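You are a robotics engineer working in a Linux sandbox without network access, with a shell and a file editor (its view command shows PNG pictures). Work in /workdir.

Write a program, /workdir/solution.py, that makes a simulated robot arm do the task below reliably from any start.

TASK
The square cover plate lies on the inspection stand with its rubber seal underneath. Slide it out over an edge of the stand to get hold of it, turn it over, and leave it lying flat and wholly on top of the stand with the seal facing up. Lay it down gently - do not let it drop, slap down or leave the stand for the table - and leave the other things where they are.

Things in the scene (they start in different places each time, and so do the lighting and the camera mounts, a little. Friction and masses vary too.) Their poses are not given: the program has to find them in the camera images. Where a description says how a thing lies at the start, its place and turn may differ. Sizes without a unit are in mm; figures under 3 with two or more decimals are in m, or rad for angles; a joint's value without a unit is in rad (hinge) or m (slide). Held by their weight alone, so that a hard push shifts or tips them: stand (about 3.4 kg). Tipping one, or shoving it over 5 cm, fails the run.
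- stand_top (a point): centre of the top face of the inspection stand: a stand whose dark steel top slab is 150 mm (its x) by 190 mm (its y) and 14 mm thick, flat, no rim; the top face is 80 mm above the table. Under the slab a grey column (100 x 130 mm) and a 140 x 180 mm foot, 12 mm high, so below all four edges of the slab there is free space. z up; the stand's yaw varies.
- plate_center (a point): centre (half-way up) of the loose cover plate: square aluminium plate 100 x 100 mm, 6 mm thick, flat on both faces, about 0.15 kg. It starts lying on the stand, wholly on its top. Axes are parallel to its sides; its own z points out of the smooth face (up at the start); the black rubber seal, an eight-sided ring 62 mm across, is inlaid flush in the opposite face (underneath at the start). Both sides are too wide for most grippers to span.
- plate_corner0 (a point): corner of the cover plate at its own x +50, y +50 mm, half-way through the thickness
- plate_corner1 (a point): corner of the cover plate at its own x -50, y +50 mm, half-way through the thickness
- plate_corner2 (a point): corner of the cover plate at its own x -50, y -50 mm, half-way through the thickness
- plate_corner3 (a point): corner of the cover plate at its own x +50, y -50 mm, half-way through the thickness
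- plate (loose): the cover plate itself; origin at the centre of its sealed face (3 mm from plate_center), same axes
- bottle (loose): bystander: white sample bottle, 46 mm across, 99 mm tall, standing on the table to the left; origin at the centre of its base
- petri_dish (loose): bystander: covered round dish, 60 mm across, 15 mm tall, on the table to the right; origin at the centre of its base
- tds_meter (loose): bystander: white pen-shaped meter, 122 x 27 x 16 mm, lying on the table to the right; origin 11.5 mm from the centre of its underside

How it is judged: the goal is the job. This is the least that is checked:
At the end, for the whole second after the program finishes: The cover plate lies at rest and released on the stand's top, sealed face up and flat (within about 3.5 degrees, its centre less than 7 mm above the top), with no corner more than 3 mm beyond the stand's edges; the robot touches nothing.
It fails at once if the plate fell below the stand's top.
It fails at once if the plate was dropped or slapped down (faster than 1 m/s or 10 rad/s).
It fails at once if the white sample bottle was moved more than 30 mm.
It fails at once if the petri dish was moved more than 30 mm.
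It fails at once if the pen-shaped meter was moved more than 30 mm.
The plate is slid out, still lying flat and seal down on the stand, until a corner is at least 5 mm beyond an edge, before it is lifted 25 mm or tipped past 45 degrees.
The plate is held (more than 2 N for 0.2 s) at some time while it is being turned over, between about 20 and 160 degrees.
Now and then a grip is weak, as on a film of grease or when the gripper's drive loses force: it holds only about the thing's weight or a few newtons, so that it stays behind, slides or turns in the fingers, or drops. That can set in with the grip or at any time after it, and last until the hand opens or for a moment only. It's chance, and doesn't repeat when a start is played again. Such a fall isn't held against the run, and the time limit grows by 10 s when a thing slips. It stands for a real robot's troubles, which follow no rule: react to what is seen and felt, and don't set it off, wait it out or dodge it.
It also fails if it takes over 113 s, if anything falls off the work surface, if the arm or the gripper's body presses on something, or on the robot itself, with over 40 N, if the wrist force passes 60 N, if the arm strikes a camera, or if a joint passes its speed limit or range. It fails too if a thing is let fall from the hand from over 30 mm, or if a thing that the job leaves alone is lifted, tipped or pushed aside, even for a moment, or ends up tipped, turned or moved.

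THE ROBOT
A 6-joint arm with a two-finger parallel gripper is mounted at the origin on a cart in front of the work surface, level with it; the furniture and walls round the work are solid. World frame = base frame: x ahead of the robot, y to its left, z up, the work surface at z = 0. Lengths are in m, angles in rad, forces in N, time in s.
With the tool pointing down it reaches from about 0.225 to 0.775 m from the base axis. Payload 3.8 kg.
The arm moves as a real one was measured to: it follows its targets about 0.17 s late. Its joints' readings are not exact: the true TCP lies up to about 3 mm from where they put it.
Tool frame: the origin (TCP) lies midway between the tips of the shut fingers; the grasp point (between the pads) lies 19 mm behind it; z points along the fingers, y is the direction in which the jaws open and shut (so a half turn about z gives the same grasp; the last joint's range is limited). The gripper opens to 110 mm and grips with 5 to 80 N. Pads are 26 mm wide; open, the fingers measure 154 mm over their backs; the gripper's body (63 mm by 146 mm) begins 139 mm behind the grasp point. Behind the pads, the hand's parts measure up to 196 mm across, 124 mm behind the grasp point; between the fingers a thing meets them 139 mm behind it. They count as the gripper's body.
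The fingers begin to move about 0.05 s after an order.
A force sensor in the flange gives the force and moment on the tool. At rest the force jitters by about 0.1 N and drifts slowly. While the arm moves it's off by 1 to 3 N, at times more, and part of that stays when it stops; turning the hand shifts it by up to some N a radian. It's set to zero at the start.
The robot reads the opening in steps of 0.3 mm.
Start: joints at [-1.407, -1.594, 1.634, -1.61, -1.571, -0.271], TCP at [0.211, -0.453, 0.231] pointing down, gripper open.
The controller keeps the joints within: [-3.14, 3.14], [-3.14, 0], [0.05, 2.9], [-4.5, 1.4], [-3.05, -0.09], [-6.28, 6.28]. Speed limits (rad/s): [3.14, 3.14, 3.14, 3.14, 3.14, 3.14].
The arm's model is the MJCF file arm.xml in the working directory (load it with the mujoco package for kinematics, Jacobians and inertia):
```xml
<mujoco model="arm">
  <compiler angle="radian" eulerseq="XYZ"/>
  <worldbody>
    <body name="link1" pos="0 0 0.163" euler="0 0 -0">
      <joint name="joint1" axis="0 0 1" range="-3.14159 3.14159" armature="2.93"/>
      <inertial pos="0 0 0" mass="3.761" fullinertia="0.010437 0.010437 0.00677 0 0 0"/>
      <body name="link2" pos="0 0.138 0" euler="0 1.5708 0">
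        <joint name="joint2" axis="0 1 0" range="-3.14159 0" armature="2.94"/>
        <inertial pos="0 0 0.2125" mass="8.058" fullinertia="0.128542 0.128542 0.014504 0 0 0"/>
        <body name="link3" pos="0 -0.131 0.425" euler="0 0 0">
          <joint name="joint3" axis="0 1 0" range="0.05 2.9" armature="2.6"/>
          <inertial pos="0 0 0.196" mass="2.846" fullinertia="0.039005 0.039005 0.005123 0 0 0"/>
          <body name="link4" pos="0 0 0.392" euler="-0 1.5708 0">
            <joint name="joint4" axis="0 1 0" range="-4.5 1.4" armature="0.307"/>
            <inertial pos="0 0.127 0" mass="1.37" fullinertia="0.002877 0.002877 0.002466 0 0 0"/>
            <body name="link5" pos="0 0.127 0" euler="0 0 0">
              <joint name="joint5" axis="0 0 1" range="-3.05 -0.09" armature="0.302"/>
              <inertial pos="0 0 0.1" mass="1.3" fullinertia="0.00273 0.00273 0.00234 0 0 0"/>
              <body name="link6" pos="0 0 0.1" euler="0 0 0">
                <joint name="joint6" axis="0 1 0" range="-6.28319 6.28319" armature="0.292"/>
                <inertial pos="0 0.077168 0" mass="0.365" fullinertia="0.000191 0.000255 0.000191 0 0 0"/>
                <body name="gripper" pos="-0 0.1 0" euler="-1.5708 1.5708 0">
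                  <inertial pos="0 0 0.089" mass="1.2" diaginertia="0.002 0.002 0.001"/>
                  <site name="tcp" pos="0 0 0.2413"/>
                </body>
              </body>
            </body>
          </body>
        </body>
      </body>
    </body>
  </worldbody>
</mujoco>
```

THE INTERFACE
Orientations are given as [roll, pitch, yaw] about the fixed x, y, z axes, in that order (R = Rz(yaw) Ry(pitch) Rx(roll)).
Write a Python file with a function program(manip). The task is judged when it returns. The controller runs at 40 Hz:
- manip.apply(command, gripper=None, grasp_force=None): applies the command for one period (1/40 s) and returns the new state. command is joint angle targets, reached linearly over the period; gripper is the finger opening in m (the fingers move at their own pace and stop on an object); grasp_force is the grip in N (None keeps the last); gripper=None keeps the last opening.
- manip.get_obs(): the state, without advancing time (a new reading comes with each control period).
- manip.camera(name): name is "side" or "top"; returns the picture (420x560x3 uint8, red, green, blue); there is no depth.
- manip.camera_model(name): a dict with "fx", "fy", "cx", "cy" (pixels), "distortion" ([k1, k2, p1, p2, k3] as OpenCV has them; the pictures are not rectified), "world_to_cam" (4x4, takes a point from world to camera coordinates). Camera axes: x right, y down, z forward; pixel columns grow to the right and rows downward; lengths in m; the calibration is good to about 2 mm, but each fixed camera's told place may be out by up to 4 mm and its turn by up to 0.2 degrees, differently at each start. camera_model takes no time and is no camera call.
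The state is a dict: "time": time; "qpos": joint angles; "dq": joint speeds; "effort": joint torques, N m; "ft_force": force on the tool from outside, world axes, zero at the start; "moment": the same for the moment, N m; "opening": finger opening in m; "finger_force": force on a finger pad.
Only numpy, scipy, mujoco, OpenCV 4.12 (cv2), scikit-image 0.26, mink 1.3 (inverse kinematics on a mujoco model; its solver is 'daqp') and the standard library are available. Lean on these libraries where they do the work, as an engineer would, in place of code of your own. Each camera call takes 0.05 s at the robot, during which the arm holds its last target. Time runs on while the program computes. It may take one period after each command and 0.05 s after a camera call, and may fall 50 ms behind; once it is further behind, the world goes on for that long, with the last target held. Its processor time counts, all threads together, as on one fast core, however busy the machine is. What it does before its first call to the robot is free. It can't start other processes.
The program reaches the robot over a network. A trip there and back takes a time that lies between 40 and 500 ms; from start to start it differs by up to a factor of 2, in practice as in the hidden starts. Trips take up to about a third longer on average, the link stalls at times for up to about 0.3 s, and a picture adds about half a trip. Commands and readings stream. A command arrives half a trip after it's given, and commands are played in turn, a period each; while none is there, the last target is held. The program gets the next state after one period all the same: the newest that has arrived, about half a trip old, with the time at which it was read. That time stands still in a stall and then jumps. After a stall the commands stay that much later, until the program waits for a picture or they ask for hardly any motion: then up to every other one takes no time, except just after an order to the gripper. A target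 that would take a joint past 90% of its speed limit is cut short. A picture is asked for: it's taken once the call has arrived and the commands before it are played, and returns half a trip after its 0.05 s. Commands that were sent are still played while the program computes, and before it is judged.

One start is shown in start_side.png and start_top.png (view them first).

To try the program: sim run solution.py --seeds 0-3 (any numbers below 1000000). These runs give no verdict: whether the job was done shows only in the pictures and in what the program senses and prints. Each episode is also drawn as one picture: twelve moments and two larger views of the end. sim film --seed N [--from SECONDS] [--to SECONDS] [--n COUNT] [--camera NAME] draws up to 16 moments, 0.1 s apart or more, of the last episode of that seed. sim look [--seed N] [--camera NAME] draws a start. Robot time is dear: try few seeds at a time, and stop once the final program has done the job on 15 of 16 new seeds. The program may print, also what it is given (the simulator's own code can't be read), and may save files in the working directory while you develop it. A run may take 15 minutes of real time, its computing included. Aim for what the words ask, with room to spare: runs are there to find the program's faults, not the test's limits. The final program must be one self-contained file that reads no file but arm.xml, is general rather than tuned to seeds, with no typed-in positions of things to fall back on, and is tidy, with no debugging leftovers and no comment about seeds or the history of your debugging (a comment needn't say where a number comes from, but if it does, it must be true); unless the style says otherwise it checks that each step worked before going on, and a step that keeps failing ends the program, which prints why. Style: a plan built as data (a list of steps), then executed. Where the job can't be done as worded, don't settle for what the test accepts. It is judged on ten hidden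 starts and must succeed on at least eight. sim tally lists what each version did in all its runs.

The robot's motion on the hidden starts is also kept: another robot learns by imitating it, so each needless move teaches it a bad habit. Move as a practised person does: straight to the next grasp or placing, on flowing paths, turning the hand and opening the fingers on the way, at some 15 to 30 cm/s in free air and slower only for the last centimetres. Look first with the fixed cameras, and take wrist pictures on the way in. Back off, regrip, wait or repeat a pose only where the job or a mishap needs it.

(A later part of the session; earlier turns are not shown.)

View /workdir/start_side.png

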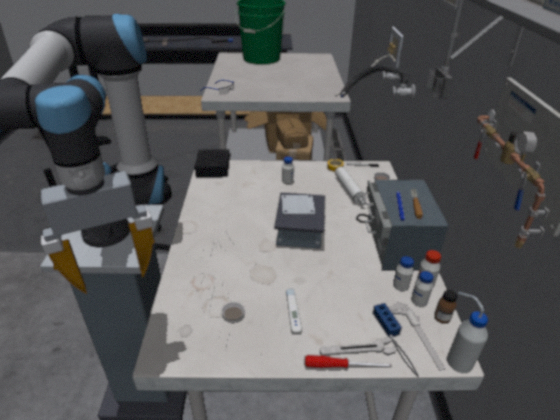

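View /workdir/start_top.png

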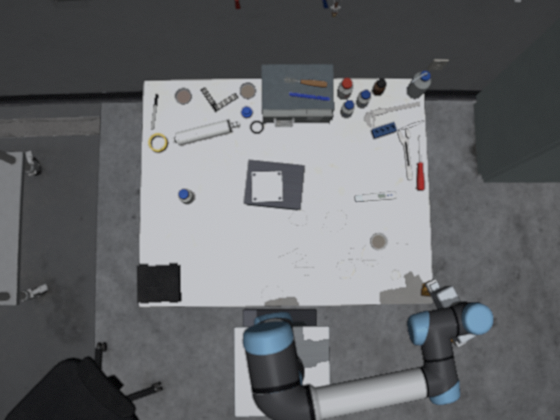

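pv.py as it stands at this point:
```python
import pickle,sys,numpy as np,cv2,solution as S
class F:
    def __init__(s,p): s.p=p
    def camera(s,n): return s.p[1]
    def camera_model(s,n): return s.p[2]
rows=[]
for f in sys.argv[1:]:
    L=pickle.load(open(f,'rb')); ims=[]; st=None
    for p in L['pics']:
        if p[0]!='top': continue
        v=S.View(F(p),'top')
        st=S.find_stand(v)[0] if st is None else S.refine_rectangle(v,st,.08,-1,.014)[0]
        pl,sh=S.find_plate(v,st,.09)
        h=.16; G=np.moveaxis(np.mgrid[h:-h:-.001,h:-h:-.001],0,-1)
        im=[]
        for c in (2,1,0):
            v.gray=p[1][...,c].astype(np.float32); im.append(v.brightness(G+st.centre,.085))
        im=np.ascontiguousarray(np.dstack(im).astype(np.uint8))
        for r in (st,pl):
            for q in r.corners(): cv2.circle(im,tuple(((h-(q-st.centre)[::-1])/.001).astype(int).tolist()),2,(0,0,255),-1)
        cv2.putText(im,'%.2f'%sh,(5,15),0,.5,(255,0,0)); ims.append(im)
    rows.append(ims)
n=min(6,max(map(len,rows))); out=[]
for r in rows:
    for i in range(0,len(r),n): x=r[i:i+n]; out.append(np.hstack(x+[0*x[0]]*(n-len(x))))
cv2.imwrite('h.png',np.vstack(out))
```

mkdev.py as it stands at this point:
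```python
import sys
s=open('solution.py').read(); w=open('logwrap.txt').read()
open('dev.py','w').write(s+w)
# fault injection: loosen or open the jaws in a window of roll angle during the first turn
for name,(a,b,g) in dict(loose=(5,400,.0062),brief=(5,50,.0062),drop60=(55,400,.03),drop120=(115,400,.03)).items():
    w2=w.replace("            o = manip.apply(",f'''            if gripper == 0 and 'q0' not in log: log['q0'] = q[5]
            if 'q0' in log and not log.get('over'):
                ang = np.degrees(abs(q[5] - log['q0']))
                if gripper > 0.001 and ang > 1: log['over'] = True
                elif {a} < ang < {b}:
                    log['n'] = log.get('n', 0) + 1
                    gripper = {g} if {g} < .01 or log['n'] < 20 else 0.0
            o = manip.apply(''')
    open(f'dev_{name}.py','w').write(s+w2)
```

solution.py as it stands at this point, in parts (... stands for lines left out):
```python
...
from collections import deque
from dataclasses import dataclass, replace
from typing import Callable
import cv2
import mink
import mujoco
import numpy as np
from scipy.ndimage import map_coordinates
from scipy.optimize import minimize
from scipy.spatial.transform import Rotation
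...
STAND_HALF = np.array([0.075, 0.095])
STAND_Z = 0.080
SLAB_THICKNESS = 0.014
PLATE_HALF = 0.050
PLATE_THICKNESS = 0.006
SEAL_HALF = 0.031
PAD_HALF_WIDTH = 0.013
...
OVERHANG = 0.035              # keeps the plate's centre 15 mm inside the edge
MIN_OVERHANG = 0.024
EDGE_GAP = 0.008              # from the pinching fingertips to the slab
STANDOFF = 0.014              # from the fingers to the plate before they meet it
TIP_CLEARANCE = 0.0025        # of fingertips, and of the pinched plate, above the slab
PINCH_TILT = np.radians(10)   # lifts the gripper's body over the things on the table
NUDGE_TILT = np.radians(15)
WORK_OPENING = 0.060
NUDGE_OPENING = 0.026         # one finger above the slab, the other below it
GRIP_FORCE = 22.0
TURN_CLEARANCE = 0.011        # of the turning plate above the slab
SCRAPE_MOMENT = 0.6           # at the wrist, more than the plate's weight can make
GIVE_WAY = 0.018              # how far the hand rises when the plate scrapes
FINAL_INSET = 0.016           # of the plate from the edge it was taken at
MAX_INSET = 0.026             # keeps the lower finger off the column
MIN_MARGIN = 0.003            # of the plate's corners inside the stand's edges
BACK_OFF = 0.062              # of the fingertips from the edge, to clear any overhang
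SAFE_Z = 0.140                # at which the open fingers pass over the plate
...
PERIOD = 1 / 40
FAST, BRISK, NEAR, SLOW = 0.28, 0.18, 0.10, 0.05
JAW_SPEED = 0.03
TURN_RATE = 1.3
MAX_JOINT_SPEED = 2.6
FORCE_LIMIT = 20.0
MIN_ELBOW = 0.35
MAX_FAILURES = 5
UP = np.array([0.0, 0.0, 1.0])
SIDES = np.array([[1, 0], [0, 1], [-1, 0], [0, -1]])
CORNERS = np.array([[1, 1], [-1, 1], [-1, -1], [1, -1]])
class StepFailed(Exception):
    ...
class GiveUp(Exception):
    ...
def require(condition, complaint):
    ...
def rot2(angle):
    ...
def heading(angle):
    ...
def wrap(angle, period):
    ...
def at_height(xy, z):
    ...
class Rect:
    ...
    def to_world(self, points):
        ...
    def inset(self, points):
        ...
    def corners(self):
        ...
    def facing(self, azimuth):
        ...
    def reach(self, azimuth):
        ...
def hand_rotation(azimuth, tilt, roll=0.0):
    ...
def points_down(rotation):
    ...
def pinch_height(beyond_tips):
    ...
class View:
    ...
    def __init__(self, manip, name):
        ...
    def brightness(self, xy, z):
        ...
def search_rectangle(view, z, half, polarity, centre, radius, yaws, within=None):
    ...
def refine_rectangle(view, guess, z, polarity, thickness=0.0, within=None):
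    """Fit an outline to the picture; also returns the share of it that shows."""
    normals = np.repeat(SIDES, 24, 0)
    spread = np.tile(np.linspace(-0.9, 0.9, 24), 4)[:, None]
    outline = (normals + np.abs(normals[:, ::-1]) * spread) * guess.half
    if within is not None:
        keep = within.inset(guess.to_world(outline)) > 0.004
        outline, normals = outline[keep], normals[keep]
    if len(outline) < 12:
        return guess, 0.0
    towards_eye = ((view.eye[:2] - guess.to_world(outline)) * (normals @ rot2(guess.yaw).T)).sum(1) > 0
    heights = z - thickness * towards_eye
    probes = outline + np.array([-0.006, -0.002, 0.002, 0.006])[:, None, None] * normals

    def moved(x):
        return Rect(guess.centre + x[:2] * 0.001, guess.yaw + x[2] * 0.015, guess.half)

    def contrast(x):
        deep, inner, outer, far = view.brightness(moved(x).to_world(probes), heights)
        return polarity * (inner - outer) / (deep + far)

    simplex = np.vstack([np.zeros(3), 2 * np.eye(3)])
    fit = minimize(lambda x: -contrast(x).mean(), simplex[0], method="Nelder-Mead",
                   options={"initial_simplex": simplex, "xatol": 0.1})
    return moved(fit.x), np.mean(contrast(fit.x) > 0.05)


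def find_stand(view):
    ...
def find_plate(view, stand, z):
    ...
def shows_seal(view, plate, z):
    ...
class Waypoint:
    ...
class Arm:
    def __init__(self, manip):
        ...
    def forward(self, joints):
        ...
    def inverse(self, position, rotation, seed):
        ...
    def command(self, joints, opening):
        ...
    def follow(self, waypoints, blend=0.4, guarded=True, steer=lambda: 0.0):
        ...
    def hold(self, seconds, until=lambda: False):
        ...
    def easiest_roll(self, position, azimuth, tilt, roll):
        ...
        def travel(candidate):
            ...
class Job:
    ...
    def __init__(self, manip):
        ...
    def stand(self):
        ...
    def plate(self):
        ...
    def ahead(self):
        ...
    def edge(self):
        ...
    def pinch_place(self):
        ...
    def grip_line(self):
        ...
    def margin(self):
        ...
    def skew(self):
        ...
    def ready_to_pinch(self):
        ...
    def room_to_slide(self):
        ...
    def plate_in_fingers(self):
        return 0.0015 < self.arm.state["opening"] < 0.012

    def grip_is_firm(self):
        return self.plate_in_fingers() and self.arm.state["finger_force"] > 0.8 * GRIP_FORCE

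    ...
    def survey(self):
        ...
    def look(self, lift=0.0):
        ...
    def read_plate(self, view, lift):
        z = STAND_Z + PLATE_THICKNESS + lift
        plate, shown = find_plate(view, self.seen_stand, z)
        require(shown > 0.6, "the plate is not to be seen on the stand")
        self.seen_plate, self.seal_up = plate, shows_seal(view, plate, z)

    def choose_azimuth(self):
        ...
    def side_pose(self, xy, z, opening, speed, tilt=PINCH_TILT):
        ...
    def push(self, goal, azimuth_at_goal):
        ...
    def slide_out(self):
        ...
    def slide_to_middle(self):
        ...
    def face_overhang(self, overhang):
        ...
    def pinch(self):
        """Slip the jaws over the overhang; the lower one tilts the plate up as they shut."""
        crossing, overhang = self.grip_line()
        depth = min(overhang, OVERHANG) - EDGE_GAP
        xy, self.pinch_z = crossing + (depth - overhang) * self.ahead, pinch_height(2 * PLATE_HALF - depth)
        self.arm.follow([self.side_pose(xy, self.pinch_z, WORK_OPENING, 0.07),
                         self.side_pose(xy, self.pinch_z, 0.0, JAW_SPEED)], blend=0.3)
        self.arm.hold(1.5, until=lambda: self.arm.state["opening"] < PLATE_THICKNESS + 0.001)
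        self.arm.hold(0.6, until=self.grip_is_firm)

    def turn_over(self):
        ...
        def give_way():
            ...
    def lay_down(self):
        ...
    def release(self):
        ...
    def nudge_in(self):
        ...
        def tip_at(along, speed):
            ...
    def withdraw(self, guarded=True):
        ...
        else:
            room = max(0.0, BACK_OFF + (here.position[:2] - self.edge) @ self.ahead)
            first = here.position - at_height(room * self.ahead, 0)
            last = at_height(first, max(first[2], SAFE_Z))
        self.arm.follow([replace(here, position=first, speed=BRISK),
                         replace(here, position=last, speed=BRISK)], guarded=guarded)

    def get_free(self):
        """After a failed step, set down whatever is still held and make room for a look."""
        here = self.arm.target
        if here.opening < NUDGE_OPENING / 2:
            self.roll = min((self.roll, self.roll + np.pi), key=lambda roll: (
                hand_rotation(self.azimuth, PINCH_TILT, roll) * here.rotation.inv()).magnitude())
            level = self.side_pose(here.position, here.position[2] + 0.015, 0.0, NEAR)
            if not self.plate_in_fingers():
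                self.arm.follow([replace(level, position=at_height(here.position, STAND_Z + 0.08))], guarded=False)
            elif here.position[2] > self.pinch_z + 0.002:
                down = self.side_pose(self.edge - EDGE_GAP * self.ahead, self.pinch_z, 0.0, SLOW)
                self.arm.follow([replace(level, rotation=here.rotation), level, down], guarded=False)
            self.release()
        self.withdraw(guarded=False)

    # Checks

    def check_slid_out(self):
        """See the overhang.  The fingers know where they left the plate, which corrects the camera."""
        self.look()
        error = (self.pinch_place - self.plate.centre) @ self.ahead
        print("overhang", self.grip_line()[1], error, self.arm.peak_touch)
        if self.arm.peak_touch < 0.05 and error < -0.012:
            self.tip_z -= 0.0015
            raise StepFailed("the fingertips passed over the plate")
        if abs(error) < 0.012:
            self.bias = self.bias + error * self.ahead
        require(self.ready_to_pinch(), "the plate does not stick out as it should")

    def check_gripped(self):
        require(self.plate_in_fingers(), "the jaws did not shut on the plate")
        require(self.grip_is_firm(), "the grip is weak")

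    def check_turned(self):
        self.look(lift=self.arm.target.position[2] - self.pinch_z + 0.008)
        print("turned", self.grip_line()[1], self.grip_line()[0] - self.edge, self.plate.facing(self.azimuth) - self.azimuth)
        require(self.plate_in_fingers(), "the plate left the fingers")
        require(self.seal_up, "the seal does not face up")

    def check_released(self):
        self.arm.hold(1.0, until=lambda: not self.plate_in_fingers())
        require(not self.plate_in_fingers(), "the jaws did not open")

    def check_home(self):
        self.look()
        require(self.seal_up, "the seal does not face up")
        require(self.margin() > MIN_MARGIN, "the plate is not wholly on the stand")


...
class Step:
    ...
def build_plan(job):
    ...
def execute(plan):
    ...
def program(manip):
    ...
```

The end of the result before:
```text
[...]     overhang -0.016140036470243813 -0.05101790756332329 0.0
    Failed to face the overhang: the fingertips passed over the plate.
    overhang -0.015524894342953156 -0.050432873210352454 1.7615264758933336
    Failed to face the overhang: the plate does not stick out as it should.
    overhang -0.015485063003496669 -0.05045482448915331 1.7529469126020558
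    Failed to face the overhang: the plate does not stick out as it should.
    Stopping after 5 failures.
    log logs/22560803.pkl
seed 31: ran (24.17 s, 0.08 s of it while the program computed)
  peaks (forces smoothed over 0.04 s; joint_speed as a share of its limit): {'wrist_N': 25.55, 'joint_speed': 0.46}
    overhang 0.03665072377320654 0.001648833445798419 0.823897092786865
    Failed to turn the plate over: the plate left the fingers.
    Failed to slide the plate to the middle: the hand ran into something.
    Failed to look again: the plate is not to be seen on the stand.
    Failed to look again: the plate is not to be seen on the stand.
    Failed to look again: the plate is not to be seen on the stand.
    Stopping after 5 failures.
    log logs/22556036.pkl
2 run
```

```bash
cd /workdir; python pv.py logs/22542933.pkl logs/22552969.pkl logs/22548159.pkl logs/22556036.pkl; sim film --seed 31 --from 12 --to 21 --n 16 --camera top;  sim film --seed 30 --from 11.5 --to 16 --n 16 --camera side; ls -t pics | head -4
```

View /workdir/h.png

```text
picture: /workdir/pics/part_2_31.png
picture: /workdir/pics/part_3_30.png
part_3_30.png
part_2_31.png
film_39_31.png
film_39_30.png
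```

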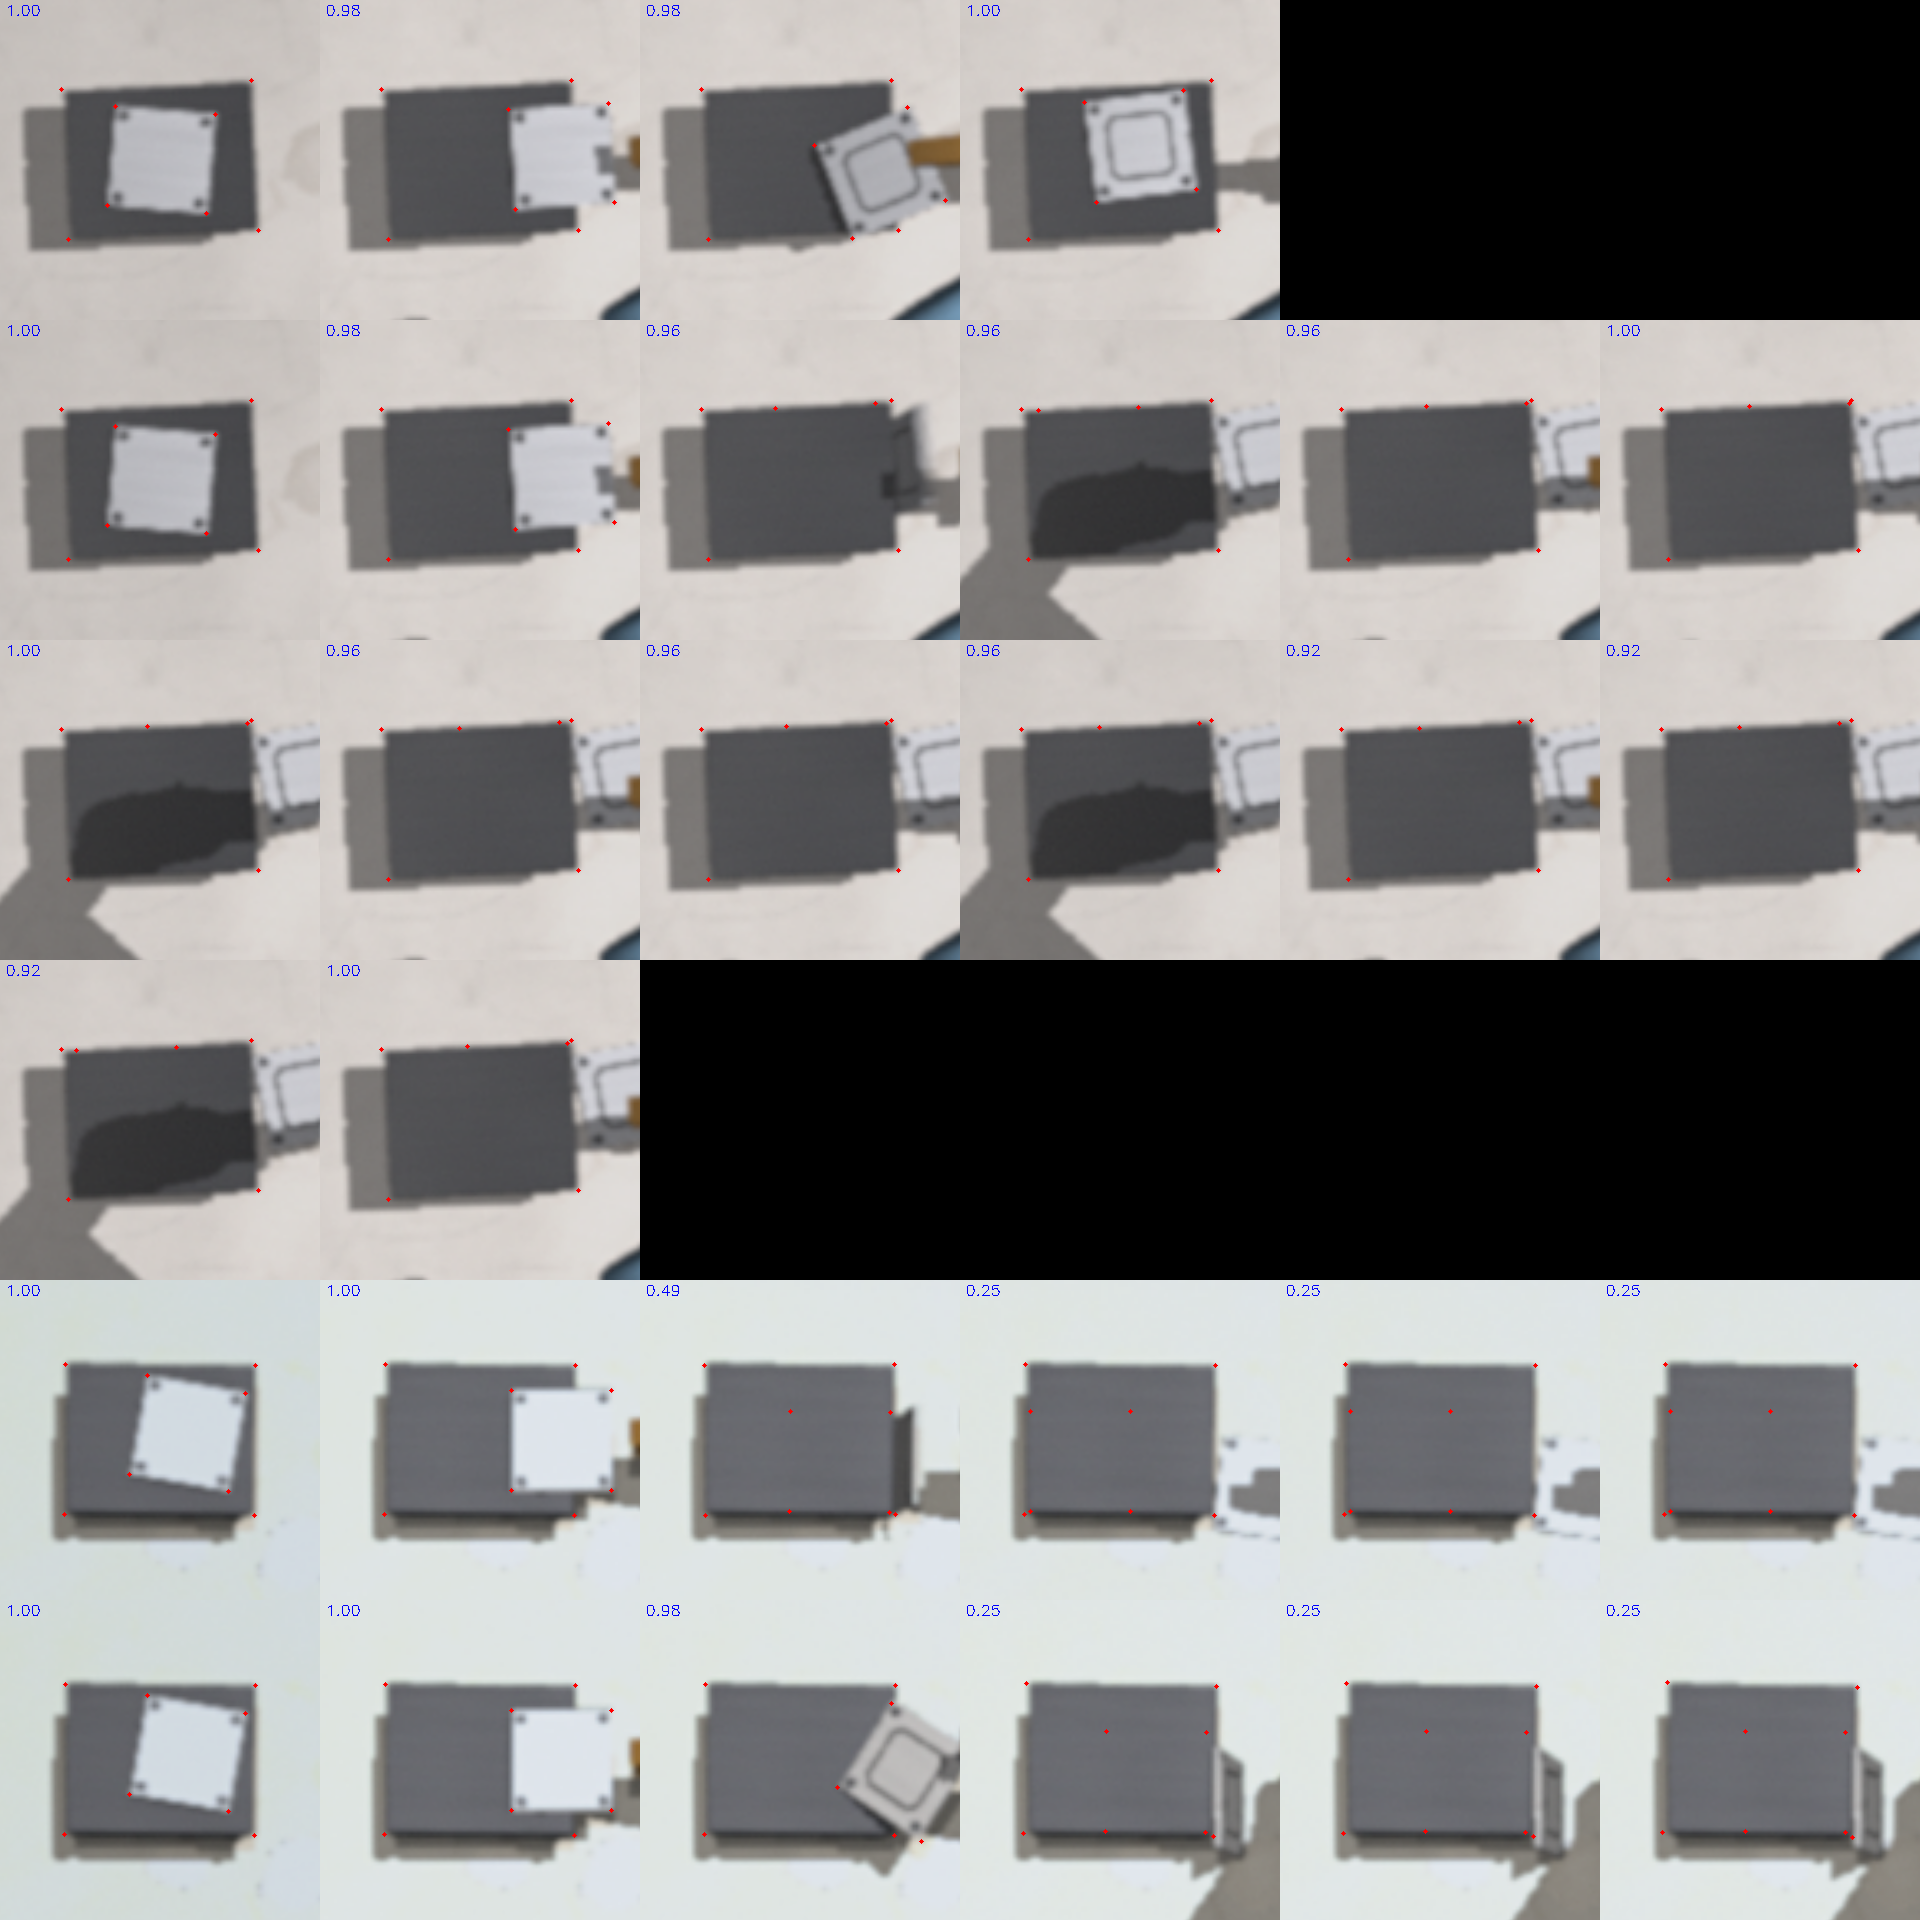

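```bash
cd /workdir; python - <<'E'
s=open('solution.py').read()
def rep(a,b):
    global s
    assert s.count(a)==1,a
    s=s.replace(a,b)
def block(a,b,new):
    global s
    i=s.index(a); j=s.index(b,i); s=s[:i]+new+s[j:]
rep("if len(outline) < 12:","if len(outline) < 32:")
rep('''        require(shown > 0.6, "the plate is not''','''        require(shown > 0.6 and self.seen_stand.inset(plate.centre) > -0.01, "the plate is not''')
rep('''return 0.0015 < self.arm.state["opening"] < 0.012''','''"""Whether something keeps the jaws from shutting."""
        return self.arm.state["opening"] > 0.0015

    def jaws_on_plate(self):
        return self.plate_in_fingers() and self.arm.state["opening"] < PLATE_THICKNESS + 0.001''')
rep('''return self.plate_in_fingers() and self.arm.state["finger_force"]''','''return self.jaws_on_plate() and self.arm.state["finger_force"]''')
rep('''until=lambda: self.arm.state["opening"] < PLATE_THICKNESS + 0.001)''','''until=self.jaws_on_plate)''')
rep('''require(self.plate_in_fingers(), "the jaws did not shut''','''require(self.jaws_on_plate(), "the jaws did not shut''')
block("    def check_released","    def check_home",'''    def check_released(self):
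        self.arm.hold(1.0, until=lambda: not self.jaws_on_plate())
        require(not self.jaws_on_plate(), "the jaws did not open")

''')
rep("self.tip_z -= 0.0015","self.tip_z = STAND_Z + TIP_CLEARANCE / 3")
block("    def get_free","    # Checks",'''    def get_free(self):
        """After a failed step, set down whatever is still held and make room for a look."""
        here = self.arm.target
        if here.opening < NUDGE_OPENING / 2:
            if here.position[2] > self.pinch_z + 0.002:
                self.level_hand()
            self.release()
        self.withdraw(guarded=False)

    def level_hand(self):
        """End a broken-off turn the shorter way, and bring a plate that is still held down to the slab."""
        here = self.arm.target
        self.roll = min((self.roll, self.roll + np.pi), key=lambda roll: (
            hand_rotation(self.azimuth, PINCH_TILT, roll) * here.rotation.inv()).magnitude())
        level = self.side_pose(here.position, here.position[2] + 0.015, 0.0, NEAR)
        self.arm.follow([replace(level, rotation=here.rotation), level], guarded=False)
        if self.plate_in_fingers():
            down = self.side_pose(self.edge - EDGE_GAP * self.ahead, self.pinch_z, 0.0, SLOW)
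            self.arm.follow([down], guarded=False)

''')
open('solution.py','w').write(s)
s=open('mkdev.py').read()
s=s.replace("drop60=(55,400,.03),drop120=(115,400,.03)","drop60=(50,400,.11),drop120=(100,400,.11)")
s=s.replace('''                    log['n'] = log.get('n', 0) + 1
                    gripper = {g} if {g} < .01 or log['n'] < 20 else 0.0
''','''                    log['n'] = log.get('n', 0) + 1
                if not log.get('over') and ({a} < ang < {b} or ({g} > .01 and log.get('n'))): gripper = {g}
''')
s=s.replace("    open(f'dev_{name}","    if g>.01: w2=w2.replace('; return o','; return dict(o, opening=0.0003) if log.get(\"n\",0)>25 and not log.get(\"over\") else o')\n    open(f'dev_{name}")
open('mkdev.py','w').write(s)
E
python mkdev.py; mv logs/* old/; for m in drop60 drop120; do echo == $m; sim run dev_$m.py --seeds 30-31 | grep -v 'drawn\|printed'; done; python pv.py logs/*
```

View /workdir/h.png

```text
== drop60
seed 30: ran (46.94 s, 0.08 s of it while the program computed)
  peaks (forces smoothed over 0.04 s; joint_speed as a share of its limit): {'wrist_N': 9.64, 'joint_speed': 0.43}
    overhang 0.03702947095767313 0.002023535101997991 0.7838778477162123
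    Failed to turn the plate over: the plate left the fingers.
    overhang 0.034711985572766973 -0.00029042373480390045 0.8295331033878028
    The plate slipped in the grip and touched the slab; the hand gave way.
    turned 0.03285008066702101 [0.00689018 0.00033822] -0.2674664986630715
    Failed to withdraw: the plate is not wholly on the stand.
    Done: seal up, corners at least 24 mm inside the stand's edges.
    log logs/22588672.pkl
seed 31: ran (39.85 s, 0.14 s of it while the program computed)
  peaks (forces smoothed over 0.04 s; joint_speed as a share of its limit): {'wrist_N': 2.4, 'joint_speed': 0.46}
    overhang 0.0365314086434748 0.001529258685474313 0.8239111797115584
    Failed to turn the plate over: the plate left the fingers.
    overhang 0.03284536779539034 -0.002149665302688985 0.9300272143082111
    turned 0.03052592456038894 [ 1.79171019e-03 -1.09915093e-05] -0.006617662746474462
    Done: seal up, corners at least 13 mm inside the stand's edges.
    log logs/22587398.pkl
2 run
== drop120
seed 30: ran (19.44 s, 0.13 s of it while the program computed)
  peaks (forces smoothed over 0.04 s; joint_speed as a share of its limit): {'wrist_N': 2.1, 'joint_speed': 0.41}
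    overhang 0.0369587795234053 0.0019525857267186956 0.7838977302890271
    Failed to turn the plate over: the plate left the fingers.
    Failed to look again: the plate is not to be seen on the stand.
    Failed to look again: the plate is not to be seen on the stand.
    Failed to look again: the plate is not to be seen on the stand.
    Failed to look again: the plate is not to be seen on the stand.
    Stopping after 5 failures.
    log logs/22591132.pkl
seed 31: ran (19.76 s, 0.18 s of it while the program computed)
  peaks (forces smoothed over 0.04 s; joint_speed as a share of its limit): {'wrist_N': 2.4, 'joint_speed': 0.41}
    overhang 0.03661264095101037 0.0016114583612677176 0.8239160020616509
    Failed to turn the plate over: the plate left the fingers.
    Failed to look again: the plate is not to be seen on the stand.
    Failed to look again: the plate is not to be seen on the stand.
    Failed to look again: the plate is not to be seen on the stand.
    Failed to look again: the plate is not to be seen on the stand.
    Stopping after 5 failures.
    log logs/22591108.pkl
2 run
```

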